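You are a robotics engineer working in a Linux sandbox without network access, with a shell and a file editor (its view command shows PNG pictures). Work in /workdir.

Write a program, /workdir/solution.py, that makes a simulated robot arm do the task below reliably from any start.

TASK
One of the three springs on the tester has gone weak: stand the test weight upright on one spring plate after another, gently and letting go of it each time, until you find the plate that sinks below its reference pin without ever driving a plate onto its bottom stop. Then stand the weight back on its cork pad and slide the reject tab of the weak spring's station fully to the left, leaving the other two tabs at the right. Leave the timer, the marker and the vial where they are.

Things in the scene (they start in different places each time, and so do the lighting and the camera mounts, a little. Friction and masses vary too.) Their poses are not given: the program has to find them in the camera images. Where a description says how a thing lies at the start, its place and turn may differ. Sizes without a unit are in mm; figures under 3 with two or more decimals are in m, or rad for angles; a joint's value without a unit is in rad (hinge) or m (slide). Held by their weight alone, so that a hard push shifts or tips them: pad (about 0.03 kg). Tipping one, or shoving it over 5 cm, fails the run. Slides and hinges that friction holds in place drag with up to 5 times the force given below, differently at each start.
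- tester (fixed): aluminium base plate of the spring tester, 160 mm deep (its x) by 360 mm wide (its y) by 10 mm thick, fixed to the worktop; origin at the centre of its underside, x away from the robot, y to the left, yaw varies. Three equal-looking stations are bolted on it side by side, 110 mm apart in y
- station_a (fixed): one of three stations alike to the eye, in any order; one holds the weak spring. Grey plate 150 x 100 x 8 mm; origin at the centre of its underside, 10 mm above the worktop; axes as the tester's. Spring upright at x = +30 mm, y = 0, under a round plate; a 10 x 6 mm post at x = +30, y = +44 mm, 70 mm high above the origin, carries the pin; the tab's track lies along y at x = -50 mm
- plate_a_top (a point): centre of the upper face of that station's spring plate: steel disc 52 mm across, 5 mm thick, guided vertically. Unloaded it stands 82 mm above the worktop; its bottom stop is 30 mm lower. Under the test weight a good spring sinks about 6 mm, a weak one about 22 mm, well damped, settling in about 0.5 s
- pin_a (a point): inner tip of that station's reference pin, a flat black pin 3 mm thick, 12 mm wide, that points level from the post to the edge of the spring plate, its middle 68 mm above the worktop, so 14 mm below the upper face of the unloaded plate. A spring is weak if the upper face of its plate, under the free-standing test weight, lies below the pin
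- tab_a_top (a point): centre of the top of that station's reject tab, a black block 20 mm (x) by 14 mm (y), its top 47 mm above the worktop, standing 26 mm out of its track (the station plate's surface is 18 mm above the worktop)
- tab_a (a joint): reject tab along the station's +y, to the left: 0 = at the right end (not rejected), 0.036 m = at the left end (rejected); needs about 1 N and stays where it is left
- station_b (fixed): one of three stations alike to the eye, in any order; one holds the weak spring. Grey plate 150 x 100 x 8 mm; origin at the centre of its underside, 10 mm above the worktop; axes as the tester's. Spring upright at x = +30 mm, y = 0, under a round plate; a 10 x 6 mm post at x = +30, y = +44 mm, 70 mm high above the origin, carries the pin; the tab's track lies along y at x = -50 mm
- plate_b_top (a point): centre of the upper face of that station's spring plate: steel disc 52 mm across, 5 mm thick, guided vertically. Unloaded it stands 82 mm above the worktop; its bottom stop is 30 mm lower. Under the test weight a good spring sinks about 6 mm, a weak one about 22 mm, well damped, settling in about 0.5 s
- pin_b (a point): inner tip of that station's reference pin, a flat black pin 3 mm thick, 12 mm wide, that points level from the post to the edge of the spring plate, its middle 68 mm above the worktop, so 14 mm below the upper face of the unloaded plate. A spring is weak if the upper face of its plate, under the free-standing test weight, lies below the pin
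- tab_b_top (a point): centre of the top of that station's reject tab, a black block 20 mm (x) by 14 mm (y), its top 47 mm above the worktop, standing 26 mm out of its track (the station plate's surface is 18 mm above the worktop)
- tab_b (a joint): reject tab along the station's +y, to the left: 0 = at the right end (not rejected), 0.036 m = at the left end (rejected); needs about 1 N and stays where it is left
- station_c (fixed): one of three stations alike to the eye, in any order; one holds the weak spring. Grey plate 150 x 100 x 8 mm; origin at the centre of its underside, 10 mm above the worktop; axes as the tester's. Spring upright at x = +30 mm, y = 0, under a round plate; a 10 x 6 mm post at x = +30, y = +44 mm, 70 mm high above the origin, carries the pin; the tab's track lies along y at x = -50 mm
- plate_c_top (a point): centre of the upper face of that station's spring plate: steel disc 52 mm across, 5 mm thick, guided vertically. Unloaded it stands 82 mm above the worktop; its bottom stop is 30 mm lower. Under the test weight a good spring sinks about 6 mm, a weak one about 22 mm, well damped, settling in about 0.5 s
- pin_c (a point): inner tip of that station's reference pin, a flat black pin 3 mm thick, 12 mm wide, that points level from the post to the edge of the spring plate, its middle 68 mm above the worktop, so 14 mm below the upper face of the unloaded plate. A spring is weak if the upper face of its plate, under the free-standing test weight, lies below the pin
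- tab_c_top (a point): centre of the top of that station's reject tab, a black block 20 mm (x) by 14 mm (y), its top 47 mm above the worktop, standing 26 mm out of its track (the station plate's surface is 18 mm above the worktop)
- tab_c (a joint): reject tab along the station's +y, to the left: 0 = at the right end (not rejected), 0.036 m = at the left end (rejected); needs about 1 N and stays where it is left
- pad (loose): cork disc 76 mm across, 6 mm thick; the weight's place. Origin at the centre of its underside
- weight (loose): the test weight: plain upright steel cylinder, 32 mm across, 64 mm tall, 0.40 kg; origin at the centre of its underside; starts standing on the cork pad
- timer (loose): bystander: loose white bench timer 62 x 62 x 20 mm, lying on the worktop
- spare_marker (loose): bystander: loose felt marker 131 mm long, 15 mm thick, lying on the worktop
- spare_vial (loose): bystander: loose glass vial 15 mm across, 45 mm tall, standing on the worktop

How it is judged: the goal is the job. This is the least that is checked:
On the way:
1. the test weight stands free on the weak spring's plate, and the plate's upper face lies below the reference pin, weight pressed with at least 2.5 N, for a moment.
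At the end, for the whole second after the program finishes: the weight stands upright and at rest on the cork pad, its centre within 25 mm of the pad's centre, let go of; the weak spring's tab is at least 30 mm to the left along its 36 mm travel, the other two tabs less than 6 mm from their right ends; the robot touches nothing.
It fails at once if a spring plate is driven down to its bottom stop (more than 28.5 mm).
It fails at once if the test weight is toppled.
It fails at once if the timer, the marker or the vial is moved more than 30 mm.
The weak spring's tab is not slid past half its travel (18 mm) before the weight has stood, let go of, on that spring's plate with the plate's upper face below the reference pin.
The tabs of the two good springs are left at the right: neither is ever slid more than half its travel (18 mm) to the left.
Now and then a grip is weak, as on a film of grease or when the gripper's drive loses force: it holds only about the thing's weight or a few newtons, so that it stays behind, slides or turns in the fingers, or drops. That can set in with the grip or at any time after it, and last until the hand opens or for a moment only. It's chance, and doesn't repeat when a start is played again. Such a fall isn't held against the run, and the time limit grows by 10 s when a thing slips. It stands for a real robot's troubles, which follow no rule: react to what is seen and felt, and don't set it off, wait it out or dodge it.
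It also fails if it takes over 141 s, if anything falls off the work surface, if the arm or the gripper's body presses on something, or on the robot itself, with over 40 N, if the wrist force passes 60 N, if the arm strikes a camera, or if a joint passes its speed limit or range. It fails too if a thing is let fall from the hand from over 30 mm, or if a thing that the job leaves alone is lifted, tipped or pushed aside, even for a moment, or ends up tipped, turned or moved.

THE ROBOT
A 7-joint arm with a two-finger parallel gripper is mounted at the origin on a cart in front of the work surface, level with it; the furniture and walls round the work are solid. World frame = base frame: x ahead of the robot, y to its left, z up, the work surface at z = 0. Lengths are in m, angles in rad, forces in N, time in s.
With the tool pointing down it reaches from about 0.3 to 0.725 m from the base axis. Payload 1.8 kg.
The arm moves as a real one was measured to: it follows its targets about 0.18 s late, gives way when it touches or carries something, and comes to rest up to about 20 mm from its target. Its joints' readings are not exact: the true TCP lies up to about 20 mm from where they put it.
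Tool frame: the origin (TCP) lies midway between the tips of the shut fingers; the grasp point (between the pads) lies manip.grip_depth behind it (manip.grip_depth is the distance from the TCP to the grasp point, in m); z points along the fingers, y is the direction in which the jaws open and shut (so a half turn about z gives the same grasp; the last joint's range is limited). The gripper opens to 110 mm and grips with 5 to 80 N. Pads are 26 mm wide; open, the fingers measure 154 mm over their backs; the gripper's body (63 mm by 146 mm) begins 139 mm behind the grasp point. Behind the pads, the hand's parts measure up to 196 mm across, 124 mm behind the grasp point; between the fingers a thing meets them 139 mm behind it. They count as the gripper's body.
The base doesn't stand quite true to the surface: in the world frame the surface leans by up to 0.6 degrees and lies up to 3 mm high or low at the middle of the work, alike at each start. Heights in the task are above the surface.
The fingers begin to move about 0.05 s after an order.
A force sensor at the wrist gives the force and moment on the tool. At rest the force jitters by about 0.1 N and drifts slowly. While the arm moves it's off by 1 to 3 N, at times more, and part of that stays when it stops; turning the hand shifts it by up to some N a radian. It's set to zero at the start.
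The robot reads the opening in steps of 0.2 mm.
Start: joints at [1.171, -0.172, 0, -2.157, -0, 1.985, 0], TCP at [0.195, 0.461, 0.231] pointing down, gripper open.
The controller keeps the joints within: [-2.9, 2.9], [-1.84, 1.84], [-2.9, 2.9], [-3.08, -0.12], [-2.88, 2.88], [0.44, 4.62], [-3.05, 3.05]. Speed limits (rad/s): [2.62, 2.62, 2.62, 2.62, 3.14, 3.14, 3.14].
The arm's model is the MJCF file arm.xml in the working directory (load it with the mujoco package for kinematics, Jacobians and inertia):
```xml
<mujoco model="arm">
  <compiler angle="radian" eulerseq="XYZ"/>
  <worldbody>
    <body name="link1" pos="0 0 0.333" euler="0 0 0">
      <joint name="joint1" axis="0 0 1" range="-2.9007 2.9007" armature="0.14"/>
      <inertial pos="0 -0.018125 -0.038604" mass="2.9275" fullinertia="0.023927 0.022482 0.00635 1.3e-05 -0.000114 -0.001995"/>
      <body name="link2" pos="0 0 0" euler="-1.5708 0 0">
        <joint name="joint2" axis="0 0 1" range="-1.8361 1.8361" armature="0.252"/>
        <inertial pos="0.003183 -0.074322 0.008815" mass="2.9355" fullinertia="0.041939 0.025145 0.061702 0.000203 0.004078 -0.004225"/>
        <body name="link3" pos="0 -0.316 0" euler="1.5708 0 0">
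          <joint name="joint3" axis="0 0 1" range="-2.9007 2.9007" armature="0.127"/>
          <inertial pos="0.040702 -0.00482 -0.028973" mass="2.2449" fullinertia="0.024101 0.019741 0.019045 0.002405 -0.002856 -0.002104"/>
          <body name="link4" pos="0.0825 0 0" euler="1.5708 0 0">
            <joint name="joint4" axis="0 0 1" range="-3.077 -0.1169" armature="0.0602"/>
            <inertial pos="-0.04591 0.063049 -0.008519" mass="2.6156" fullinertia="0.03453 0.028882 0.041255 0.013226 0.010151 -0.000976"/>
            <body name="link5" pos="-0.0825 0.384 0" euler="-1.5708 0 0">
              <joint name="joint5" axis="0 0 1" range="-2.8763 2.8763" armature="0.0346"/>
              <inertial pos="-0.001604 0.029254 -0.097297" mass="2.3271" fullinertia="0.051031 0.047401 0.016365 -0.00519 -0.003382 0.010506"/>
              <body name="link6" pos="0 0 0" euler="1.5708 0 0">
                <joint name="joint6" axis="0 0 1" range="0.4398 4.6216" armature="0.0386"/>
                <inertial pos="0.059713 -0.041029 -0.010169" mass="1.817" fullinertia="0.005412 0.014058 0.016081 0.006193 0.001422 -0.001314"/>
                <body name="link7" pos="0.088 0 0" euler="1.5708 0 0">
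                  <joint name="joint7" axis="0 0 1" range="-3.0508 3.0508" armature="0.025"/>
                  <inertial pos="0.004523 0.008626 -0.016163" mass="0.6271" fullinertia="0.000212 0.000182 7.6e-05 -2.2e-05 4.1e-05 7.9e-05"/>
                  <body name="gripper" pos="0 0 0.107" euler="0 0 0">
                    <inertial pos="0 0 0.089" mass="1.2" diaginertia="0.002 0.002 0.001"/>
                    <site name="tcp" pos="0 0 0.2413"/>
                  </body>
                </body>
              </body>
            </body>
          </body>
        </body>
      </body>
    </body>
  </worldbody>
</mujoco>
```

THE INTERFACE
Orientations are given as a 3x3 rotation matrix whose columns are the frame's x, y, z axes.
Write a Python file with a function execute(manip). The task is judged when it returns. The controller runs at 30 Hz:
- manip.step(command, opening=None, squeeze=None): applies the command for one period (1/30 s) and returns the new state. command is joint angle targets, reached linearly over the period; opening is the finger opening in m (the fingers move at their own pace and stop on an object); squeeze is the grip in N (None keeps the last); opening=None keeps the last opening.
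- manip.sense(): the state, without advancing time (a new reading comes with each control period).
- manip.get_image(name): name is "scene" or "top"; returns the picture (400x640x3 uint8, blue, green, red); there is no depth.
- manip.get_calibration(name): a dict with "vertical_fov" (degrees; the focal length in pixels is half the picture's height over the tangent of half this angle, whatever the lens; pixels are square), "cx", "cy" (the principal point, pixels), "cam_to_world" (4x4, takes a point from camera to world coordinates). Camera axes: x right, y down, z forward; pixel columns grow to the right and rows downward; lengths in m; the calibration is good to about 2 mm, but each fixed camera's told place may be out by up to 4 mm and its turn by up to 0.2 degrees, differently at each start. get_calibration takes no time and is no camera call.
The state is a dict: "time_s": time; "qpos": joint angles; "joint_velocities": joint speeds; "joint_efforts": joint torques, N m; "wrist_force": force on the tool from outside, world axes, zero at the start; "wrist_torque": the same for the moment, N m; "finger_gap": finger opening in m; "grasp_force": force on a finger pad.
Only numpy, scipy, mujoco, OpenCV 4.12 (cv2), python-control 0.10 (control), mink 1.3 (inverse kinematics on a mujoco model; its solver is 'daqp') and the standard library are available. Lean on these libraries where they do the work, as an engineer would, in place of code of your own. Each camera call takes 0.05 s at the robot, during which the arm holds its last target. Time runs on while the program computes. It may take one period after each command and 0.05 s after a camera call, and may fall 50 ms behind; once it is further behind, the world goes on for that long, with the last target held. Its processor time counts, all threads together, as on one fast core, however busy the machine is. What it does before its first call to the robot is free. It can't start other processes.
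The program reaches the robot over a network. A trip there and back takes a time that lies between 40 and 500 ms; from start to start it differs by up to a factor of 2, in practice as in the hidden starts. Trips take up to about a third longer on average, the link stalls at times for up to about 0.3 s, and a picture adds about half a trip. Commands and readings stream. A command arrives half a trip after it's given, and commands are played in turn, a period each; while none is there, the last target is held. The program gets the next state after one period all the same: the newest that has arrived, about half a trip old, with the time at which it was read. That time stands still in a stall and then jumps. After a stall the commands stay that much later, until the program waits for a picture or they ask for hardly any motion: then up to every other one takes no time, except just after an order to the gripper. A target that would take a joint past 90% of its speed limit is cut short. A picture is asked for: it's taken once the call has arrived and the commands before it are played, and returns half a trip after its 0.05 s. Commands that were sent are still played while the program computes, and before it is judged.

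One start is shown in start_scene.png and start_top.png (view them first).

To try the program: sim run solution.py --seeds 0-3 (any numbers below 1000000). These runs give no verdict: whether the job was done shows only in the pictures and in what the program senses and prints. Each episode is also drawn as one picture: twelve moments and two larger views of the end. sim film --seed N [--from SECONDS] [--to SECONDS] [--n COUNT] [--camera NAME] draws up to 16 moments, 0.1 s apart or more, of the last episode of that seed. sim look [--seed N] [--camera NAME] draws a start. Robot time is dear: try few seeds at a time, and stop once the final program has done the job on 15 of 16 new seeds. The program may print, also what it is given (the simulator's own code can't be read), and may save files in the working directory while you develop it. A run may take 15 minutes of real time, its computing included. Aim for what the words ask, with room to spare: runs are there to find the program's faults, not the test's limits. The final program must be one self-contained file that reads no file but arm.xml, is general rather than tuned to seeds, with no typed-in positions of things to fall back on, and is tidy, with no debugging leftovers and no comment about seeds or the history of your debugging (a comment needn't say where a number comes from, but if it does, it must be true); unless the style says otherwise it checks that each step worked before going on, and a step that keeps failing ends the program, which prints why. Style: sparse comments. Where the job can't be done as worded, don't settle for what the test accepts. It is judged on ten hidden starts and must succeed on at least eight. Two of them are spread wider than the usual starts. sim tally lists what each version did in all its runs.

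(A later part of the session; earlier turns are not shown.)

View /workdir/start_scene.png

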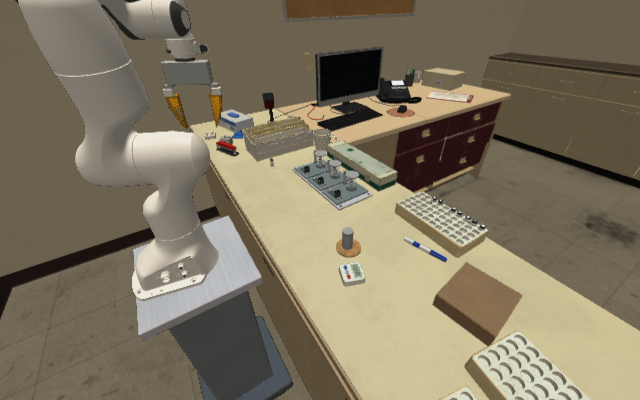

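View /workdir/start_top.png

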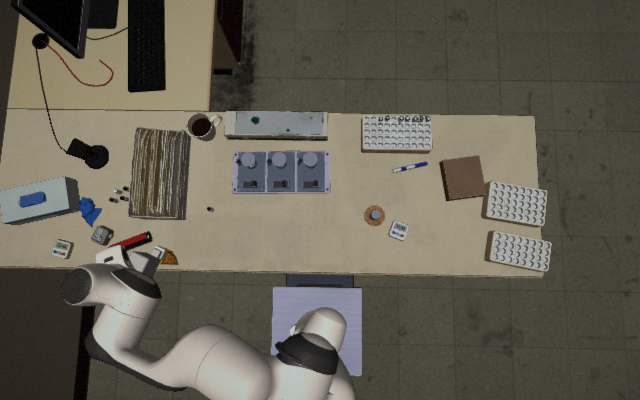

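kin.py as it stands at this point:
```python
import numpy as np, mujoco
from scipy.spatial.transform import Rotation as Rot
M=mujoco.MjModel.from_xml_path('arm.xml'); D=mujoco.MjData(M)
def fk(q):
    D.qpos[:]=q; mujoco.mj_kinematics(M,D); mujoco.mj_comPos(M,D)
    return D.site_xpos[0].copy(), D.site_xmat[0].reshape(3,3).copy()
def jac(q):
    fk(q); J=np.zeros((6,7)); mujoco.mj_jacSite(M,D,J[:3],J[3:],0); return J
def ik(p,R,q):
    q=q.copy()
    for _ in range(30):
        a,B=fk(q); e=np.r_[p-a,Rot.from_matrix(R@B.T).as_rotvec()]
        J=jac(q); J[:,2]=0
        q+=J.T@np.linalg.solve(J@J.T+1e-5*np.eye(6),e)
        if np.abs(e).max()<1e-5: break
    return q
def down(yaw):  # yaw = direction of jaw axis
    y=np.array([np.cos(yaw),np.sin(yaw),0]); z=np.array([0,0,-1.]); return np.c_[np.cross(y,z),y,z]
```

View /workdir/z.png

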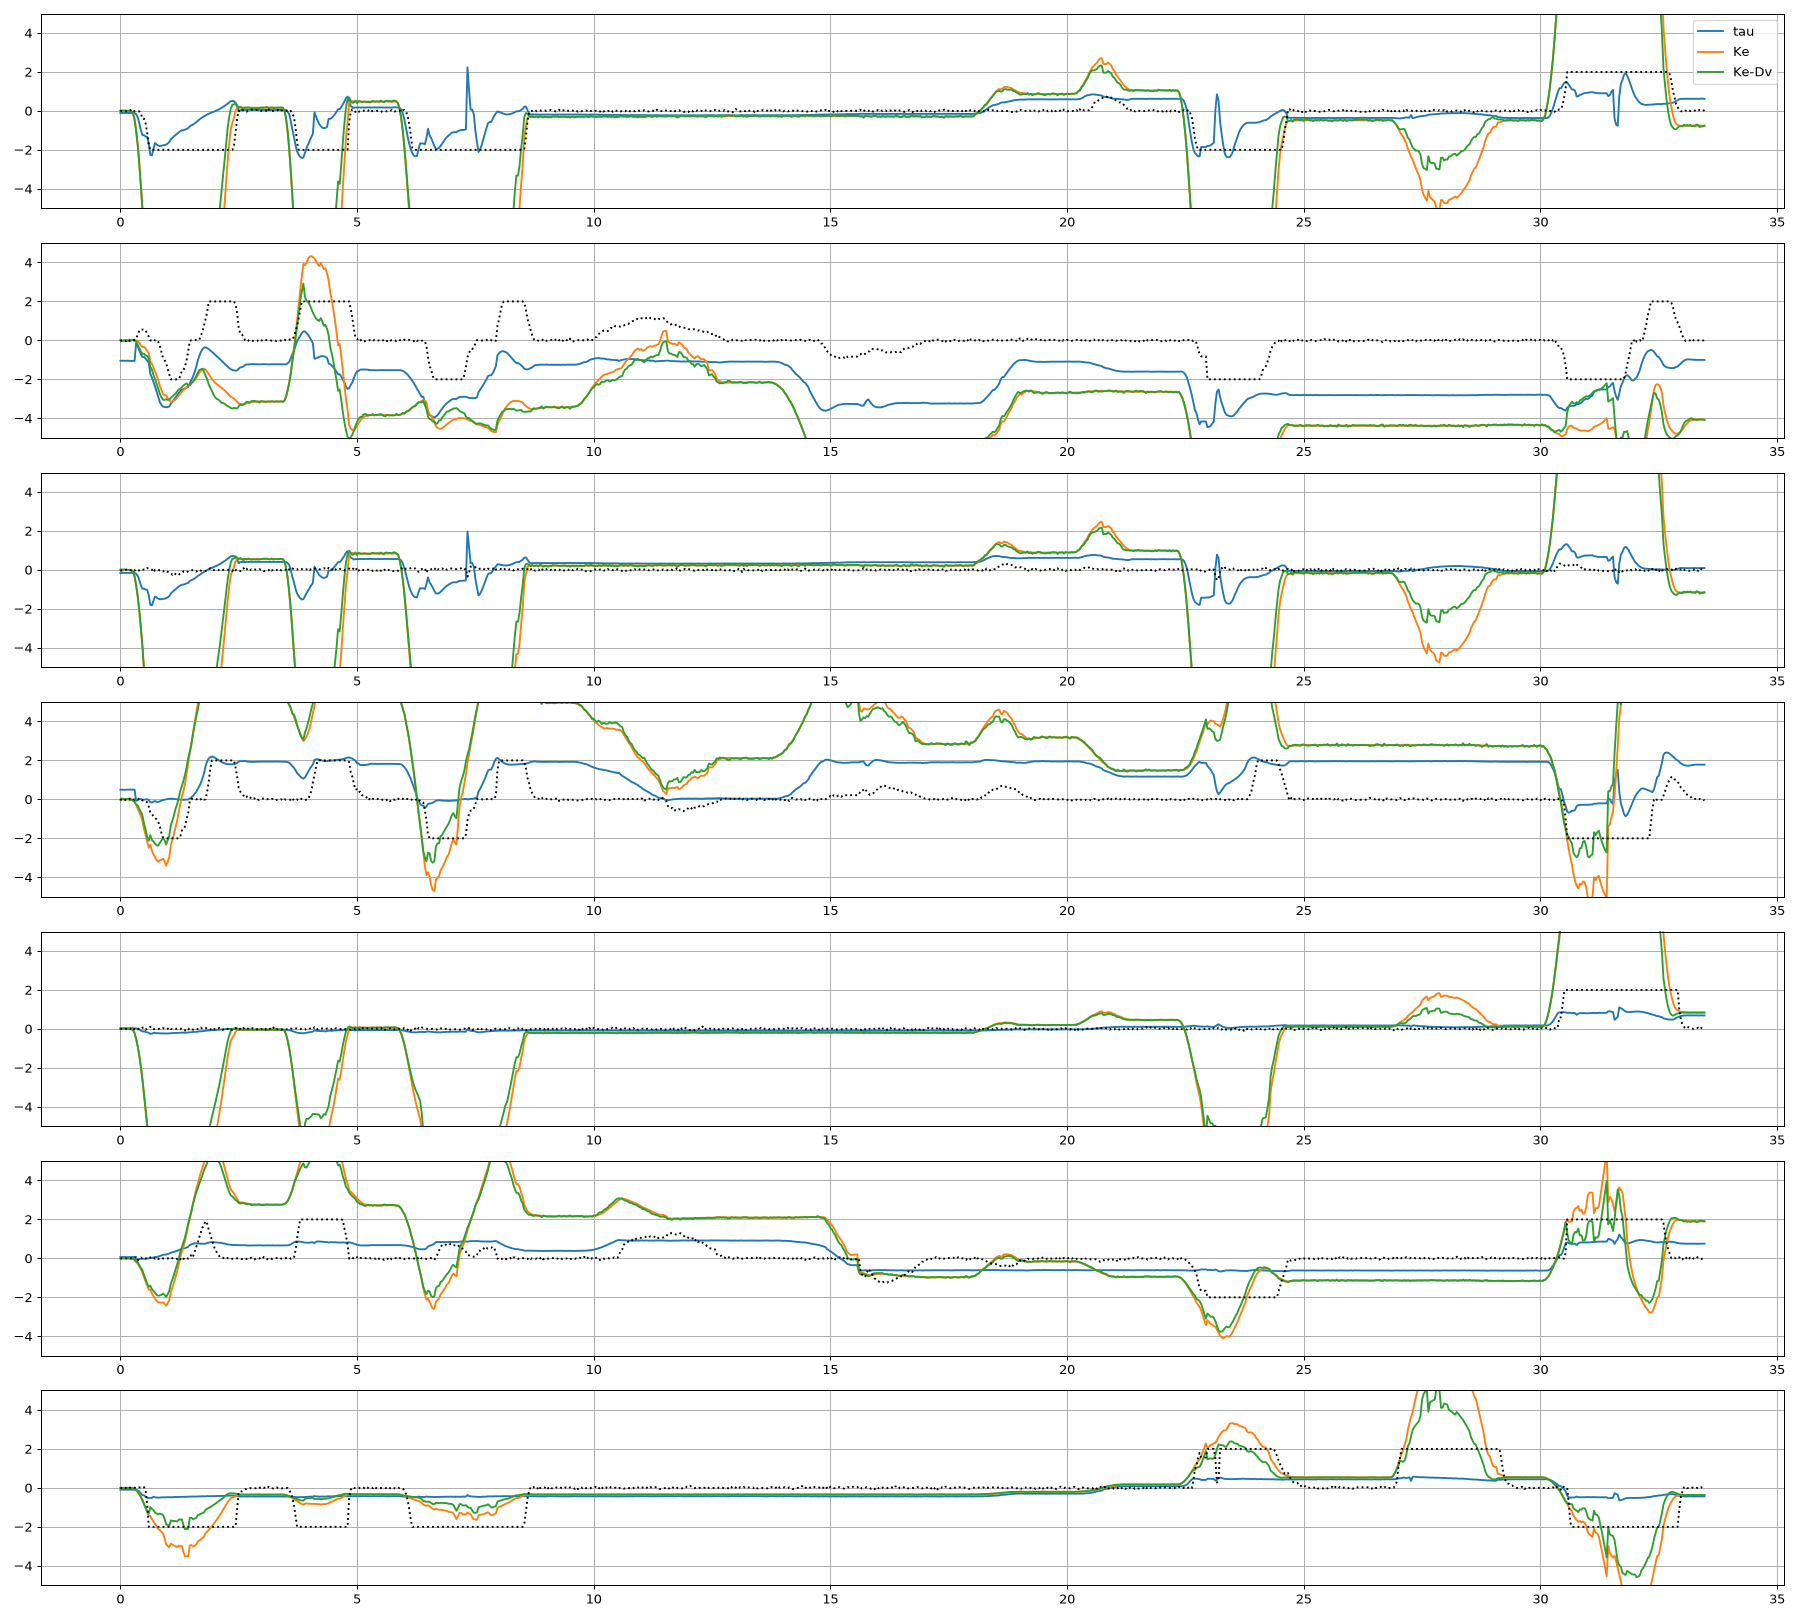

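```bash
cd /workdir; cat > id2.py <<'E'
import pickle
from kin import *
np.set_printoptions(precision=3,suppress=True,linewidth=150)
def grav(q):
    D.qpos[:]=q;D.qvel[:]=0;mujoco.mj_forward(M,D);return D.qfrc_bias.copy()
for g in (2,3):
  L=pickle.load(open(f'data/e{g}.pkl','rb'))['log']
  q=np.array([s['qpos'] for c,s in L]);c=np.array([c for c,s in L]);v=np.array([s['joint_velocities'] for c,s in L])
  tau=np.array([s['joint_efforts']-grav(s['qpos']) for c,s in L])
  idx=[i for i in range(30,len(L)) if np.abs(c[i]-c[i-25]).max()<1e-6 and np.abs(v[i]).max()<.01]
  A=[];b=[]
  for i in idx:
    J=jac(q[i]);e=c[i]-q[i]
    A.append(np.c_[np.diag(e),J[:3].T@J[:3]@e,J[3:].T@J[3:]@e,np.eye(7),J[2]]);b.append(tau[i])
  A=np.vstack(A);b=np.hstack(b)
  for n in (9,17):
    x=np.linalg.lstsq(A[:,:n],b,rcond=None)[0];print(x,(A[:,:n]@x-b).reshape(-1,7).std(0))
  for j in range(7):
    p=(v[:,j]>.01)&(np.abs(v).max(1)<.35);m=(v[:,j]<-.01)&(np.abs(v).max(1)<.35)
    print(j+1,p.sum(),m.sum(),np.median(tau[p,j]).round(2),np.median(tau[m,j]).round(2))
E
python id2.py 2>/dev/null
```

```text
[ 60.082  90.15   49.988  51.953  28.216  18.253  20.761 255.211   2.291] [0.165 0.242 0.215 0.474 0.108 0.136 0.051]
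[ 67.948  84.185  -6.112  51.058  28.459  18.574  18.513 139.624   5.329   0.128  -2.227   0.257   1.894   0.039   0.241  -0.087  -2.832] [0.122 0.297 0.149 0.357 0.081 0.059 0.039]
1 33 161 0.7 -0.62
2 160 129 -1.06 -3.3
3 3 2 1.05 0.69
4 154 52 1.92 0.01
5 19 0 0.81 nan
6 104 112 0.91 -0.62
7 84 114 0.45 -0.44
[ 61.383  89.918  49.821  51.901  28.083  18.227  20.728 255.502   2.341] [0.167 0.24  0.218 0.473 0.109 0.138 0.05 ]
[ 69.337  84.331  -9.017  51.018  28.309  18.564  18.361 139.171   5.485   0.12   -2.16    0.247   1.838   0.039   0.231  -0.086  -2.709] [0.124 0.298 0.156 0.357 0.08  0.057 0.038]
1 33 156 0.76 -0.86
2 156 117 -1.05 -3.3
3 0 0 nan nan
4 149 49 1.9 -0.05
5 13 0 0.81 nan
6 104 107 0.91 -0.62
7 81 109 0.46 -0.43
```

```bash
cd /workdir; cat > id3.py <<'E'
import pickle
from kin import *
np.set_printoptions(precision=3,suppress=True,linewidth=150)
def grav(q):
    D.qpos[:]=q;D.qvel[:]=0;mujoco.mj_forward(M,D);return D.qfrc_bias.copy()
L=pickle.load(open(f'data/e2.pkl','rb'))['log']
q=np.array([s['qpos'] for c,s in L]);c=np.array([c for c,s in L]);v=np.array([s['joint_velocities'] for c,s in L])
tau=np.array([s['joint_efforts']-grav(s['qpos']) for c,s in L])
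idx=[i for i in range(30,len(L)) if np.abs(c[i]-c[i-25]).max()<1e-6 and np.abs(v[i]).max()<.01]
for back in (0,.1,.2,.2413,.3,.35):
  A=[];b=[]
  for i in idx:
    J=jac(q[i]);e=c[i]-q[i];R=fk(q[i])[1]
    Jp=J[:3]+np.cross(J[3:].T,-back*R[:,2]).T
    A.append(np.c_[np.diag(e),Jp.T@Jp@e,J[3:].T@J[3:]@e,Jp[2],np.diag(grav(q[i]))[:,[1,3,5]]]);b.append(tau[i])
  A=np.vstack(A);b=np.hstack(b)
  for n in (9,10,13):
    x=np.linalg.lstsq(A[:,:n],b,rcond=None)[0];print(back,x,(A[:,:n]@x-b).reshape(-1,7).std(0))
for i in idx[::12]: print(i,(c[i]-q[i])*100,tau[i])
E
python id3.py 2>/dev/null
```

```text
0 [ 60.082  90.15   49.988  51.953  28.216  18.253  20.761 255.211   2.291] [0.165 0.242 0.215 0.474 0.108 0.136 0.051]
0 [ 57.546  85.313  51.56   48.622  28.501  23.039  19.948 129.752   3.177   1.314] [0.162 0.317 0.21  0.349 0.095 0.043 0.048]
0 [ 57.964  84.345  51.444  44.777  28.894  20.692  19.638 147.318   3.516  -0.066   0.021   0.026   0.017] [0.154 0.316 0.204 0.342 0.094 0.046 0.046]
0.1 [ 50.237  58.902  52.987  33.381  31.801  22.136  17.644 333.619   5.691] [0.107 0.107 0.136 0.289 0.083 0.111 0.039]
0.1 [ 50.773  60.468  53.012  34.138  31.696  22.884  17.891 294.633   5.422   0.34 ] [0.11  0.131 0.142 0.274 0.083 0.089 0.04 ]
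0.1 [ 50.591  58.398  53.077  31.449  31.293  20.099  17.166 314.286   6.212  -0.981   0.02    0.024   0.003] [0.099 0.13  0.132 0.274 0.079 0.093 0.037]
0.2 [ 40.043  36.406  56.746  23.848  35.294  25.865  13.285 379.744  10.447] [0.043 0.042 0.058 0.072 0.046 0.043 0.023]
0.2 [ 39.466  35.233  56.88   23.358  35.369  25.749  13.02  394.601  10.735  -0.12 ] [0.043 0.043 0.055 0.068 0.045 0.046 0.022]
0.2 [ 39.35   33.733  57.001  23.997  35.49   24.213  12.576 398.985  11.22   -0.14    0.     -0.001  -0.023] [0.042 0.041 0.053 0.07  0.042 0.042 0.021]
0.2413 [ 36.799  31.502  58.111  23.356  36.257  26.954  11.699 385.604  12.177] [0.042 0.032 0.055 0.036 0.034 0.029 0.018]
0.2413 [ 36.455  30.864  58.201  23.12   36.292  26.918  11.54  392.966  12.35   -0.06 ] [0.042 0.031 0.055 0.034 0.033 0.029 0.018]
0.2413 [ 36.509  29.216  58.34   25.107  37.203  25.677  11.199 392.897  12.722   0.456  -0.008  -0.011  -0.035] [0.044 0.019 0.057 0.029 0.03  0.023 0.017]
0.3 [ 33.651  28.716  59.607  25.495  36.946  27.889  10.059 382.607  13.965] [0.059 0.063 0.077 0.123 0.027 0.073 0.014]
0.3 [ 34.622  30.331  59.329  25.964  36.902  27.93   10.509 365.05   13.475   0.144] [0.056 0.072 0.074 0.117 0.03  0.074 0.015]
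0.3 [ 34.195  26.806  59.463  28.4    36.291  26.776  10.049 373.429  13.977  -0.251   0.007   0.004  -0.006] [0.06  0.07  0.076 0.112 0.027 0.072 0.014]
0.35 [ 32.363  29.509  60.404  29.225  36.898  28.124   9.345 372.155  14.745] [0.071 0.118 0.093 0.185 0.033 0.12  0.012]
0.35 [ 34.854  33.342  59.661  30.035  36.94   28.175  10.476 330.939  13.511   0.347] [0.065 0.137 0.087 0.166 0.037 0.118 0.015]
0.35 [ 33.035  26.905  59.721  30.926  31.297  27.234   9.902 360.455  14.137  -2.133   0.039   0.04    0.056] [0.066 0.14  0.082 0.149 0.035 0.117 0.013]
84 [-0.397  0.202  0.473  1.426 -0.001  0.476 -1.344] [ 0.049 -1.218  0.411  1.928 -0.044  0.664 -0.44 ]
156 [-0.311 -0.117  0.462  1.074 -0.001  0.573 -1.233] [ 0.174 -1.503  0.56   1.776 -0.066  0.663 -0.422]
267 [-0.642  0.216  0.525  1.642 -0.002 -0.335 -1.433] [-0.186 -1.248  0.351  1.932 -0.082  0.388 -0.437]
393 [-0.642 -1.148  0.526 -1.491 -0.002  2.585 -1.433] [-0.229 -1.093  0.324  0.039 -0.102  0.917 -0.43 ]
519 [-0.641 -2.087  0.526  0.691 -0.001 -3.18  -1.433] [-0.161 -3.242  0.393  1.904 -0.088 -0.61  -0.447]
585 [ 0.146  0.411  0.128  2.573 -0.001 -3.1   -0.646] [ 0.593 -1.107  0.615  1.965 -0.03  -0.596 -0.302]
651 [ 0.33  -0.83   0.084  0.953 -0.002 -2.534  0.947] [ 0.619 -1.608  0.551  1.171  0.107 -0.607  0.081]
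747 [-0.35  -1.439  0.345  1.172 -0.001 -2.952  2.174] [-0.358 -2.807 -0.059  1.954  0.171 -0.621  0.439]
759 [-0.349 -1.44   0.345  1.171 -0.001 -2.948  2.146] [-0.364 -2.806 -0.061  1.96   0.175 -0.62   0.446]
771 [-0.35  -1.439  0.345  1.172 -0.001 -2.946  2.146] [-0.363 -2.81  -0.063  1.964  0.178 -0.624  0.435]
783 [-0.349 -1.44   0.345  1.172 -0.001 -2.946  2.146] [-0.366 -2.808 -0.058  1.957  0.174 -0.621  0.435]
795 [-0.349 -1.44   0.345  1.172 -0.002 -2.946  2.145] [-0.364 -2.815 -0.06   1.951  0.173 -0.624  0.44 ]
891 [-0.35  -1.44   0.344  1.154 -0.    -2.946  2.165] [-0.366 -2.793 -0.059  1.928  0.175 -0.629  0.441]
1002 [ 1.177  0.251 -0.154  1.326  2.393  2.392 -2.249] [ 0.629 -0.999  0.087  1.783  0.689  0.755 -0.436]
```

```bash
cd /workdir; cat > ds.py <<'E'
import pickle,cv2,numpy as np
from scipy.ndimage import map_coordinates as mc
d=pickle.load(open('data/g0.pkl','rb'))
def line(im,a,b,n=14):
    g=im.astype(float).mean(2);a=np.array(a,float);b=np.array(b,float);u=(b-a)/np.linalg.norm(b-a);nn=np.array([-u[1],u[0]]);o=[]
    for t in np.linspace(0,1,n):
        s=np.arange(-7,7,.1);P=a+t*(b-a)+s[:,None,None]*nn+np.arange(-4,5)[None,:,None]*u
        pr=mc(g,[P[...,1],P[...,0]],order=3).mean(1);o.append(s[np.abs(np.gradient(pr)).argmax()])
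    o=np.array(o);x=np.arange(n);print((o-np.polyval(np.polyfit(x,o,1),x)).round(1))
t=np.mean(d['top'],0);s=np.mean(d['scene'],0)
line(t,(222,111),(528,114));line(t,(10,109),(205,110));line(t,(190,274),(535,276));line(s,(215,185),(345,392));line(s,(490,238),(632,326))
e=pickle.load(open('data/e2.pkl','rb'))
for sh in e['shots']: print(sh['tag'],sh['scene'][330:390,380:440].mean((0,1)).round(1),sh['top'][20:90,400:600].mean((0,1)).round(1))
sh=e['shots'][5]
cv2.imwrite('z.png',np.hstack([cv2.resize(sh['scene'][130:260,240:380],None,fx=7,fy=7,interpolation=0),cv2.resize(e['shots'][0]['top'][130:260,220:360],None,fx=7,fy=7,interpolation=0)]))
E
python ds.py
```

View /workdir/z.png

```text
[ 0.3 -0.6  0.  -0.2 -0.4  0.3  0.   0.6  0.5  0.3 -0.  -0.3 -0.6 -0. ]
[ 0.1  0.1 -0.1 -0.2 -0.3 -0.4  0.3  0.3  0.3  0.2  0.1  0.  -0.1 -0.3]
[ 0.5 -0.4 -0.9 -1.   1.1  1.   1.3 -0.3 -0.6 -0.8 -0.9  1.   0.1 -0.1]
[ 0.7  0.3 -0.1 -0.6 -0.9 -1.5  0.9  0.7  0.6  0.4  0.2 -0.  -0.2 -0.4]
[-0.  -0.   0.   0.   0.  -0.  -0.  -0.   0.  -0.1  0.   0.1 -0.  -0. ]
start [149.2 202.  225.5] [52.1 64.8 70.5]
a [149.6 202.5 225.9] [52.3 65.2 70.8]
b [148.2 200.6 224.5] [52.7 65.7 71.4]
c [147.  199.1 223.5] [52.5 65.3 71. ]
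d [146.7 198.6 223.1] [52.3 65.1 70.8]
e [146.6 198.6 223.1] [52.3 65.1 70.8]
f [148.  200.4 224.4] [52.4 65.2 70.9]
g [148.6 201.2 224.9] [53.4 66.5 72.3]
```

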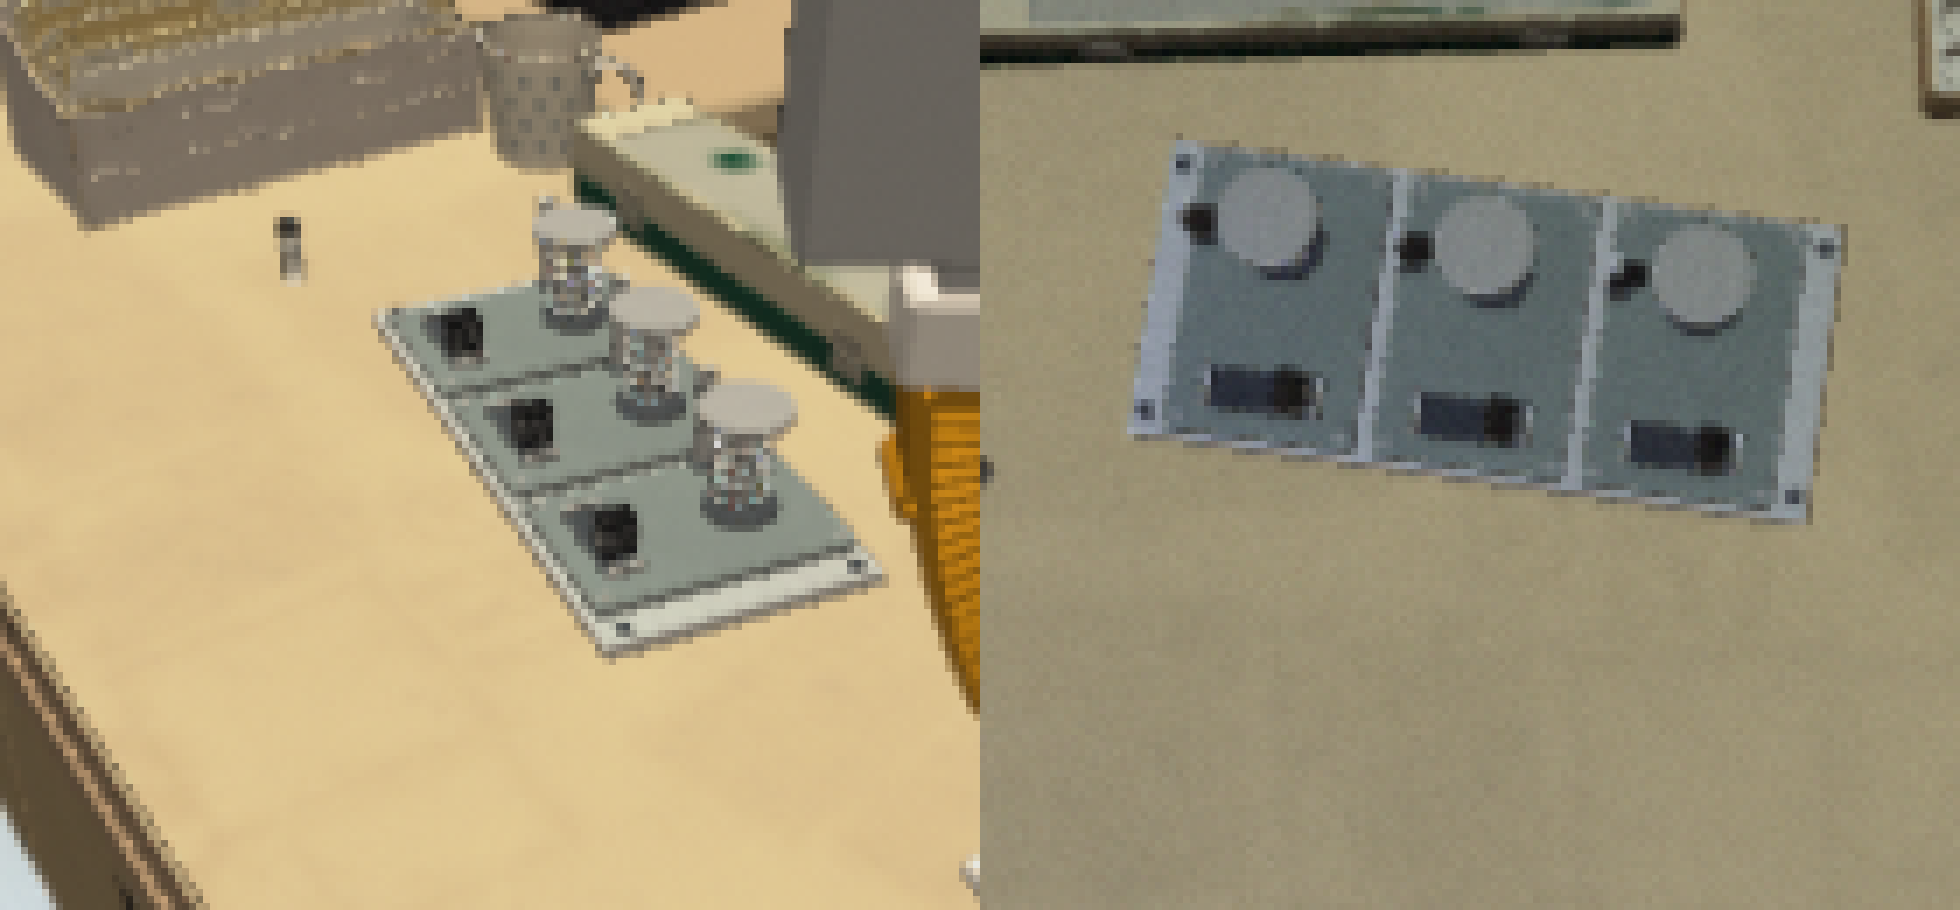

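```bash
cd /workdir; cat > vis.py <<'E'
import cv2
import mujoco
import numpy as np
from scipy.optimize import least_squares
from scipy.spatial.transform import Rotation

UP = np.array([0.0, 0.0, 1.0])
WEIGHT_R, WEIGHT_H = 0.016, 0.064
PAD_R, PAD_H = 0.038, 0.006
PLATE_R, PLATE_Z, PIN_Z = 0.026, 0.082, 0.068
STATION_Y = (-0.11, 0.0, 0.11)
STATION_Z, PLATE_X = 0.018, 0.030
TAB_X, TAB_Y, TAB_Z, TAB_TRAVEL = -0.050, -0.018, 0.047, 0.036
FINGER_PROFILE = [(0.0, 0.002), (0.02, 0.012), (0.04, 0.021), (0.06, 0.028), (0.1, 0.036)]
FINGER_MARK = 0.03


class Failure(Exception):
    pass


def turn(rotvec):
    return cv2.Rodrigues(np.asarray(rotvec, float))[0]


def unit(v):
    return v / np.linalg.norm(v)


def on_tester(pose, points):
    return np.asarray(points) @ turn(UP * pose[2]).T + [pose[0], pose[1], 0.0]


class Camera:
    def __init__(self, focal, centre, rot, pos):
        self.focal, self.centre, self.rot, self.pos = focal, centre, rot, pos

    @classmethod
    def from_calibration(cls, cal, height):
        pose = np.asarray(cal["cam_to_world"])
        focal = height / 2 / np.tan(np.radians(cal["vertical_fov"]) / 2)
        return cls(focal, np.array([cal["cx"], cal["cy"]]), pose[:3, :3], pose[:3, 3])

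    def project(self, points):
        local = (np.asarray(points) - self.pos) @ self.rot
        return local[..., :2] / local[..., 2:] * self.focal + self.centre

    def on_plane(self, pixel, z):
        ray = self.rot @ np.append((np.asarray(pixel) - self.centre) / self.focal, 1.0)
        return self.pos + ray * (z - self.pos[2]) / ray[2]


# Shapes are lists of (material, convex point set), painted in order.

def block(name, x, y, dx, dy, z0, z1):
    corners = np.array([[x + i * dx / 2, y + j * dy / 2, z]
                        for z in (z0, z1) for i in (-1, 1) for j in (-1, 1)])
    return [(name + " side", corners), (name + " top", corners[4:])]


def cylinder(name, base, radius, height, axis=UP):
    u = unit(np.cross(axis, [0.6, 0.8, 0.0] if abs(axis[2]) > 0.5 else UP))
    angle = np.linspace(0, 2 * np.pi, 20, endpoint=False)[:, None]
    ring = base + 1.008 * radius * (np.cos(angle) * u + np.sin(angle) * np.cross(axis, u))
    top = ring + height * axis
    return [(name + " side", np.vstack([ring, top])), (name + " top", top)]


def tab_shape(y, slide):
    return block("tab", TAB_X, y + TAB_Y + slide, 0.020, 0.014, 0.021, TAB_Z)


def plate_shape(top):
    return cylinder("plate", top - 0.005 * UP, PLATE_R, 0.005)


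def weight_shape(base):
    return cylinder("weight", base, WEIGHT_R, WEIGHT_H)


def tester_parts():
    parts = block("base", 0, 0, 0.16, 0.36, 0, 0.010)
    for y in STATION_Y[::-1]:
        parts += block("station", 0, y, 0.15, 0.10, 0.010, STATION_Z)
    for y in STATION_Y[::-1]:
        foot = np.array([PLATE_X, y, STATION_Z])
        parts += block("track", TAB_X, y, 0.022, 0.052, STATION_Z, 0.020)[1:]
        parts += block("post", PLATE_X, y + 0.044, 0.010, 0.006, STATION_Z, 0.080)[:1]
        parts += block("pin", PLATE_X, y + 0.035, 0.012, 0.014, PIN_Z - 0.0015, PIN_Z + 0.0015)[:1]
        parts += cylinder("seat", foot, 0.021, 0.006)[:1]
        parts += cylinder("spring", foot + 0.006 * UP, 0.017, 0.052)[:1]
        parts += plate_shape(np.array([PLATE_X, y, PLATE_Z])) + tab_shape(y, 0.0)
    return parts


def placed(pose, parts):
    rot, origin = turn(UP * pose[2]), np.array([pose[0], pose[1], 0.0])
    return [(name, points @ rot.T + origin) for name, points in parts]


def finger_shapes(pos, rot, gap, length):
    depths = [d for d, _ in FINGER_PROFILE if d < length] + [length]
    section = [(0.0, 0.0), (length, 0.0)] + [(d, np.interp(d, *zip(*FINGER_PROFILE))) for d in depths]
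    return [("finger", pos + np.array([[x, side * (gap / 2 + t), -d] for d, t in section
                                       for x in (-0.013, 0.013)]) @ rot.T) for side in (-1, 1)]


def soften(image):
    return cv2.GaussianBlur(image.astype(np.float32), (0, 0), 0.6)


def coverage(outline, pixels, margin=0.0):
    """Share of each pixel inside the convex hull of the outline, with a soft edge."""
    hull = outline[cv2.convexHull(outline.astype(np.float32), returnPoints=False)[:, 0]]
    edge = np.roll(hull, -1, axis=0) - hull
    normal = edge[:, ::-1] * [1, -1] / (np.hypot(*edge.T)[:, None] + 1e-12)
    outside = (normal @ pixels.T - (normal * hull).sum(1)[:, None]).max(0)
    return np.clip(0.5 - (outside - margin) / 2.0, 0, 1)


def pixels_near(cam, shapes, margin, size):
    mask = np.zeros(size[:2], np.uint8)
    for _, points in shapes:
        cv2.fillConvexPoly(mask, cv2.convexHull(np.round(cam.project(points)).astype(np.int32)), 1)
    kernel = cv2.getStructuringElement(cv2.MORPH_ELLIPSE, (2 * margin + 1,) * 2)
    return np.argwhere(cv2.dilate(mask, kernel))[:, ::-1]


class Patch:
    """Pixels of one picture, compared with flat-shaded shapes in front of a backdrop."""

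    def __init__(self, cam, image, pixels, backdrop=None, colours=None):
        self.cam, self.pixels = cam, pixels.astype(float)
        self.seen = image[pixels[:, 1], pixels[:, 0]]
        self.backdrop = None if backdrop is None else backdrop[pixels[:, 1], pixels[:, 0]]
        self.known = colours or {}
        self.colours = {}

    def residual(self, shapes):
        shares, free = {}, np.ones(len(self.pixels))
        for name, points in shapes[::-1]:
            outline = self.cam.project(points)
            lo, hi = outline.min(0) - 2, outline.max(0) + 2
            u, v = self.pixels.T
            near = np.flatnonzero((u > lo[0]) & (u < hi[0]) & (v > lo[1]) & (v < hi[1]))
            share = coverage(outline, self.pixels[near]) * free[near]
            shares.setdefault(name, np.zeros(len(free)))[near] += share
            free[near] -= share
        target = self.seen
        if self.backdrop is None:
            shares["ground"] = free
        else:
            target = target - free[:, None] * self.backdrop
        mix = np.array(list(shares.values()))
        pull = np.array([100.0 if name in self.known else 1e-3 for name in shares])
        prior = np.array([self.known.get(name, np.zeros(3)) for name in shares])
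        colours = np.linalg.solve(mix @ mix.T + np.diag(pull), mix @ target + pull[:, None] * prior)
        self.colours = dict(zip(shares, colours))
        error = (target - mix.T @ colours) / 15.0
        size = (error ** 2).sum(1) + 1e-9
        return (error * np.sqrt(np.log1p(size / 4) * 4 / size)[:, None]).ravel()

    def cost(self, shapes):
        return float((self.residual(shapes) ** 2).sum())


def refine(residual, start, step):
    """Least squares about start; step is the size of a small but visible change."""
    start = np.asarray(start, float)

    def scaled(x):
        return residual(start + (x - 100) * step)

    fit = least_squares(scaled, np.full(len(start), 100.0), diff_step=2e-3, xtol=2e-4,
                        ftol=1e-4, max_nfev=15)
    return start + (fit.x - 100) * step


def plan_view(cam, image, z):
    """The picture resampled on a horizontal grid over the arm's reach, with the grid."""
    x, y = np.meshgrid(np.arange(0.15, 0.9, 0.004), np.arange(-0.7, 0.7, 0.004), indexing="ij")
    grid = np.dstack([x, y, np.full_like(x, z)])
    return cv2.remap(image, cam.project(grid).astype(np.float32), None, cv2.INTER_LINEAR), grid


def spot_tester(cam, image):
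    view, grid = plan_view(cam, image.mean(2), STATION_Z)
    greys = {"base": 1.0, "station": 0.55, "track": 0.25, "tab": 0.1, "pin": 0.1, "plate": 0.8}
    best = (-1.0, None)
    for yaw in np.radians(np.arange(-48, 49, 3)):
        template, mask = np.zeros((2, 101, 101), np.float32)
        for name, points in placed((0, 0, yaw), tester_parts()):
            grey = greys.get(name.split()[0])
            if grey:
                hull = cv2.convexHull(np.round((points[:, 1::-1] / 0.004 + 50) * 16).astype(np.int32))
                cv2.fillConvexPoly(template, hull, grey, shift=4)
                cv2.fillConvexPoly(mask, hull, 1.0, shift=4)
        score = cv2.matchTemplate(cv2.GaussianBlur(view, (0, 0), 1.0), template,
                                  cv2.TM_CCOEFF_NORMED, mask=mask)
        _, peak, _, (col, row) = cv2.minMaxLoc(np.nan_to_num(score, posinf=0, neginf=0))
        if peak > best[0]:
            best = (peak, np.append(grid[row + 50, col + 50, :2], yaw))
    print('tester score',best[0])
    if best[0] < 0.4:
        raise Failure("the tester is not in view")
    return best[1]


def fit_tester(cam, image, pose):
    parts = tester_parts()
    for _ in range(2):
        patch = Patch(cam, image, pixels_near(cam, placed(pose, parts), 3, image.shape))
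        pose = refine(lambda p: patch.residual(placed(p, parts)), pose, np.array([0.003, 0.003, 0.02]))
    return pose, patch.colours


def spot_pad(cams, images):
    """Where every camera sees a cork-coloured disc that stands out from its surround."""
    radius = np.hypot(*np.mgrid[-15:16, -15:16]) * 0.004
    disc = (radius > 0.018) & (radius < PAD_R - 0.002)
    ring = (radius > PAD_R + 0.004) & (radius < 0.058)
    kernel = (disc / disc.sum() - ring / ring.sum()).astype(np.float32)
    scores = []
    for name, cam in cams.items():
        view, grid = plan_view(cam, images[name], PAD_H)
        warmth = np.log((view[..., 2] + 10) / (view[..., 0] + 10))
        reach = np.hypot(grid[..., 0], grid[..., 1])
        work = (reach > 0.28) & (reach < 0.76) & (grid[..., 0] > 0.22)
        cork = np.clip(warmth - np.median(warmth[work]), 0, 0.5)
        scores.append(cv2.filter2D(cork, -1, kernel) * work)
    score = np.min(scores, axis=0)
    best = np.unravel_index(score.argmax(), score.shape)
    s2=score.copy(); s2[np.linalg.norm(grid-grid[best],axis=2)<.06]=0; print('pad score',score[best],s2.max())
    if score[best] < 0.12:
        raise Failure("the cork pad is not in view")
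    return grid[best][:2]


def pad_shapes(places):
    return (cylinder("pad", np.append(places[:2], 0.0), PAD_R, PAD_H)
            + weight_shape(np.append(places[2:], PAD_H)))


def fit_pad(cam, image, pad):
    """Places of the pad and of the weight on it, and their colours."""
    patch = Patch(cam, image, pixels_near(cam, pad_shapes(np.tile(pad, 2)), 5, image.shape))
    shifts = np.arange(-0.018, 0.019, 0.006)
    starts = [np.r_[pad, pad + [dx, dy]] for dx in shifts for dy in shifts]
    start = min(starts, key=lambda p: patch.cost(pad_shapes(p)))
    return refine(lambda p: patch.residual(pad_shapes(p)), start, 0.003), patch.colours


def orange(image):
    return (image[..., 0] < 0.22 * image[..., 2]) & (image[..., 2] > 45)


def find_fingers(cam, image, backdrop, pos, rot, gap, search=9):
    """Pixel of the point FINGER_MARK behind the true TCP, or None if the fingers are hidden."""
    tips = finger_shapes(pos, rot, gap, 0.065)
    outlines = [cam.project(points) for _, points in finger_shapes(pos, rot, gap, 0.1)]
    pixels = pixels_near(cam, tips, 3, image.shape)
    if not len(pixels) or pixels.min() < search or np.any(pixels.max(0) + search >= image.shape[1::-1]):
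        return None

    def solid(at):
        return np.maximum(*[coverage(outline, at) for outline in outlines])

    def at(picture, shift):
        return picture[pixels[:, 1] + shift[1], pixels[:, 0] + shift[0]]

    inside, mask = solid(pixels), orange(image)
    span = range(-search, search + 1)
    shift = max(((i, j) for i in span for j in span), key=lambda s: at(mask, s) @ (inside - 0.4))
    core = at(mask, shift)[inside > 0.9]
    if len(core) < 15 or core.mean() < 0.6:
        return None
    # With the fingers' own hue taken out they are black, however they are shaded.
    hue = unit(at(image, shift)[at(mask, shift) & (inside > 0.9)].mean(0))
    flatten = np.eye(3) - np.outer(hue, hue)
    seen, behind = at(image, shift) @ flatten, at(backdrop, shift) @ flatten

    def residual(offset):
        return ((seen - (1 - solid(pixels + shift - offset))[:, None] * behind) / 15.0).ravel()

    fit = least_squares(residual, np.array(shift, float), loss="cauchy", max_nfev=20)
    find_fingers.last=fit
    return cam.project(pos - FINGER_MARK * rot[:, 2]) + fit.x
E
cat > t1.py <<'E'
import pickle,time,sys,glob
from vis import *
np.set_printoptions(precision=4,suppress=True,linewidth=150)
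out=[]
for f in sorted(glob.glob('data/[ge]*.pkl')):
    d=pickle.load(open(f,'rb'))
    if 'shots' in d: im={n:soften(d['shots'][0][n]) for n in('scene','top')};cal=d['cal']
    else: im={n:soften(d[n][0]) for n in('scene','top')};cal={n:d[n+'_cal'] for n in im}
    cams={n:Camera.from_calibration(cal[n],400) for n in im}
    t=time.process_time();p=spot_tester(cams['top'],im['top']);pad=spot_pad(cams,im);print(f,p,pad,time.process_time()-t);row=[]
    for n in ('top','scene'):
        t=time.process_time();p,c=fit_tester(cams[n],im[n],p);w,c2=fit_pad(cams[n],im[n],pad);print(n,p,w,time.process_time()-t)
        uv=cams[n].project([(p[0]+w[0])/2,(p[1]*1.3+w[1]*.7)/2,.03]);S=5;o=uv-[95,65]
        v=cv2.warpAffine(im[n],np.array([[S,0,-o[0]*S],[0,S,-o[1]*S]]),(190*S,130*S),flags=cv2.INTER_CUBIC).clip(0,255).astype(np.uint8)
        for nm,P in placed(p,tester_parts())+pad_shapes(w):
            if 'top' in nm: cv2.polylines(v,[cv2.convexHull(((cams[n].project(P)-o)*S).round().astype(np.int32))],True,(0,0,255),1)
        row.append(v)
    out.append(np.hstack(row))
cv2.imwrite('z.png',np.vstack(out[1:4]))
E
OMP_NUM_THREADS=1 python t1.py
```

View /workdir/z.png

```text
tester score 0.770494818687439
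pad score 0.29255465 0.09428403
data/e2.pkl [ 0.542   0.08   -0.1571] [ 0.554 -0.372] 0.343865172
top [ 0.541   0.0803 -0.1627] [ 0.5565 -0.371   0.5642 -0.3677] 0.15990505200000005
scene [ 0.5345  0.0807 -0.1678] [ 0.5486 -0.3721  0.5571 -0.367 ] 0.19495480500000006
tester score 0.7650240659713745
pad score 0.28180456 0.16074826
data/e3.pkl [0.566  0.068  0.0524] [ 0.474 -0.316] 0.3182178119999999
top [0.564  0.0655 0.0368] [ 0.4794 -0.314   0.4703 -0.3132] 0.159179921
scene [0.5617 0.0664 0.0299] [ 0.4762 -0.3141  0.4684 -0.3101] 0.15260053800000017
tester score 0.7693279385566711
pad score 0.23663896 0.055769343
data/g0.pkl [ 0.53    0.084  -0.2094] [ 0.466 -0.252] 0.3237992649999999
top [ 0.529   0.0834 -0.1945] [ 0.4697 -0.2481  0.479  -0.25  ] 0.13332570099999996
scene [ 0.5269  0.0834 -0.1992] [ 0.4665 -0.2515  0.4751 -0.2515] 0.14097001499999973
tester score 0.8027703762054443
pad score 0.28854758 0.12127786
data/g1.pkl [0.454  0.172  0.2094] [ 0.462 -0.284] 0.33789567799999976
top [0.4536 0.1706 0.1807] [ 0.4592 -0.2782  0.4696 -0.2778] 0.18215847100000016
scene [0.4567 0.1638 0.1783] [ 0.4626 -0.2877  0.4724 -0.2841] 0.20996212099999978
```

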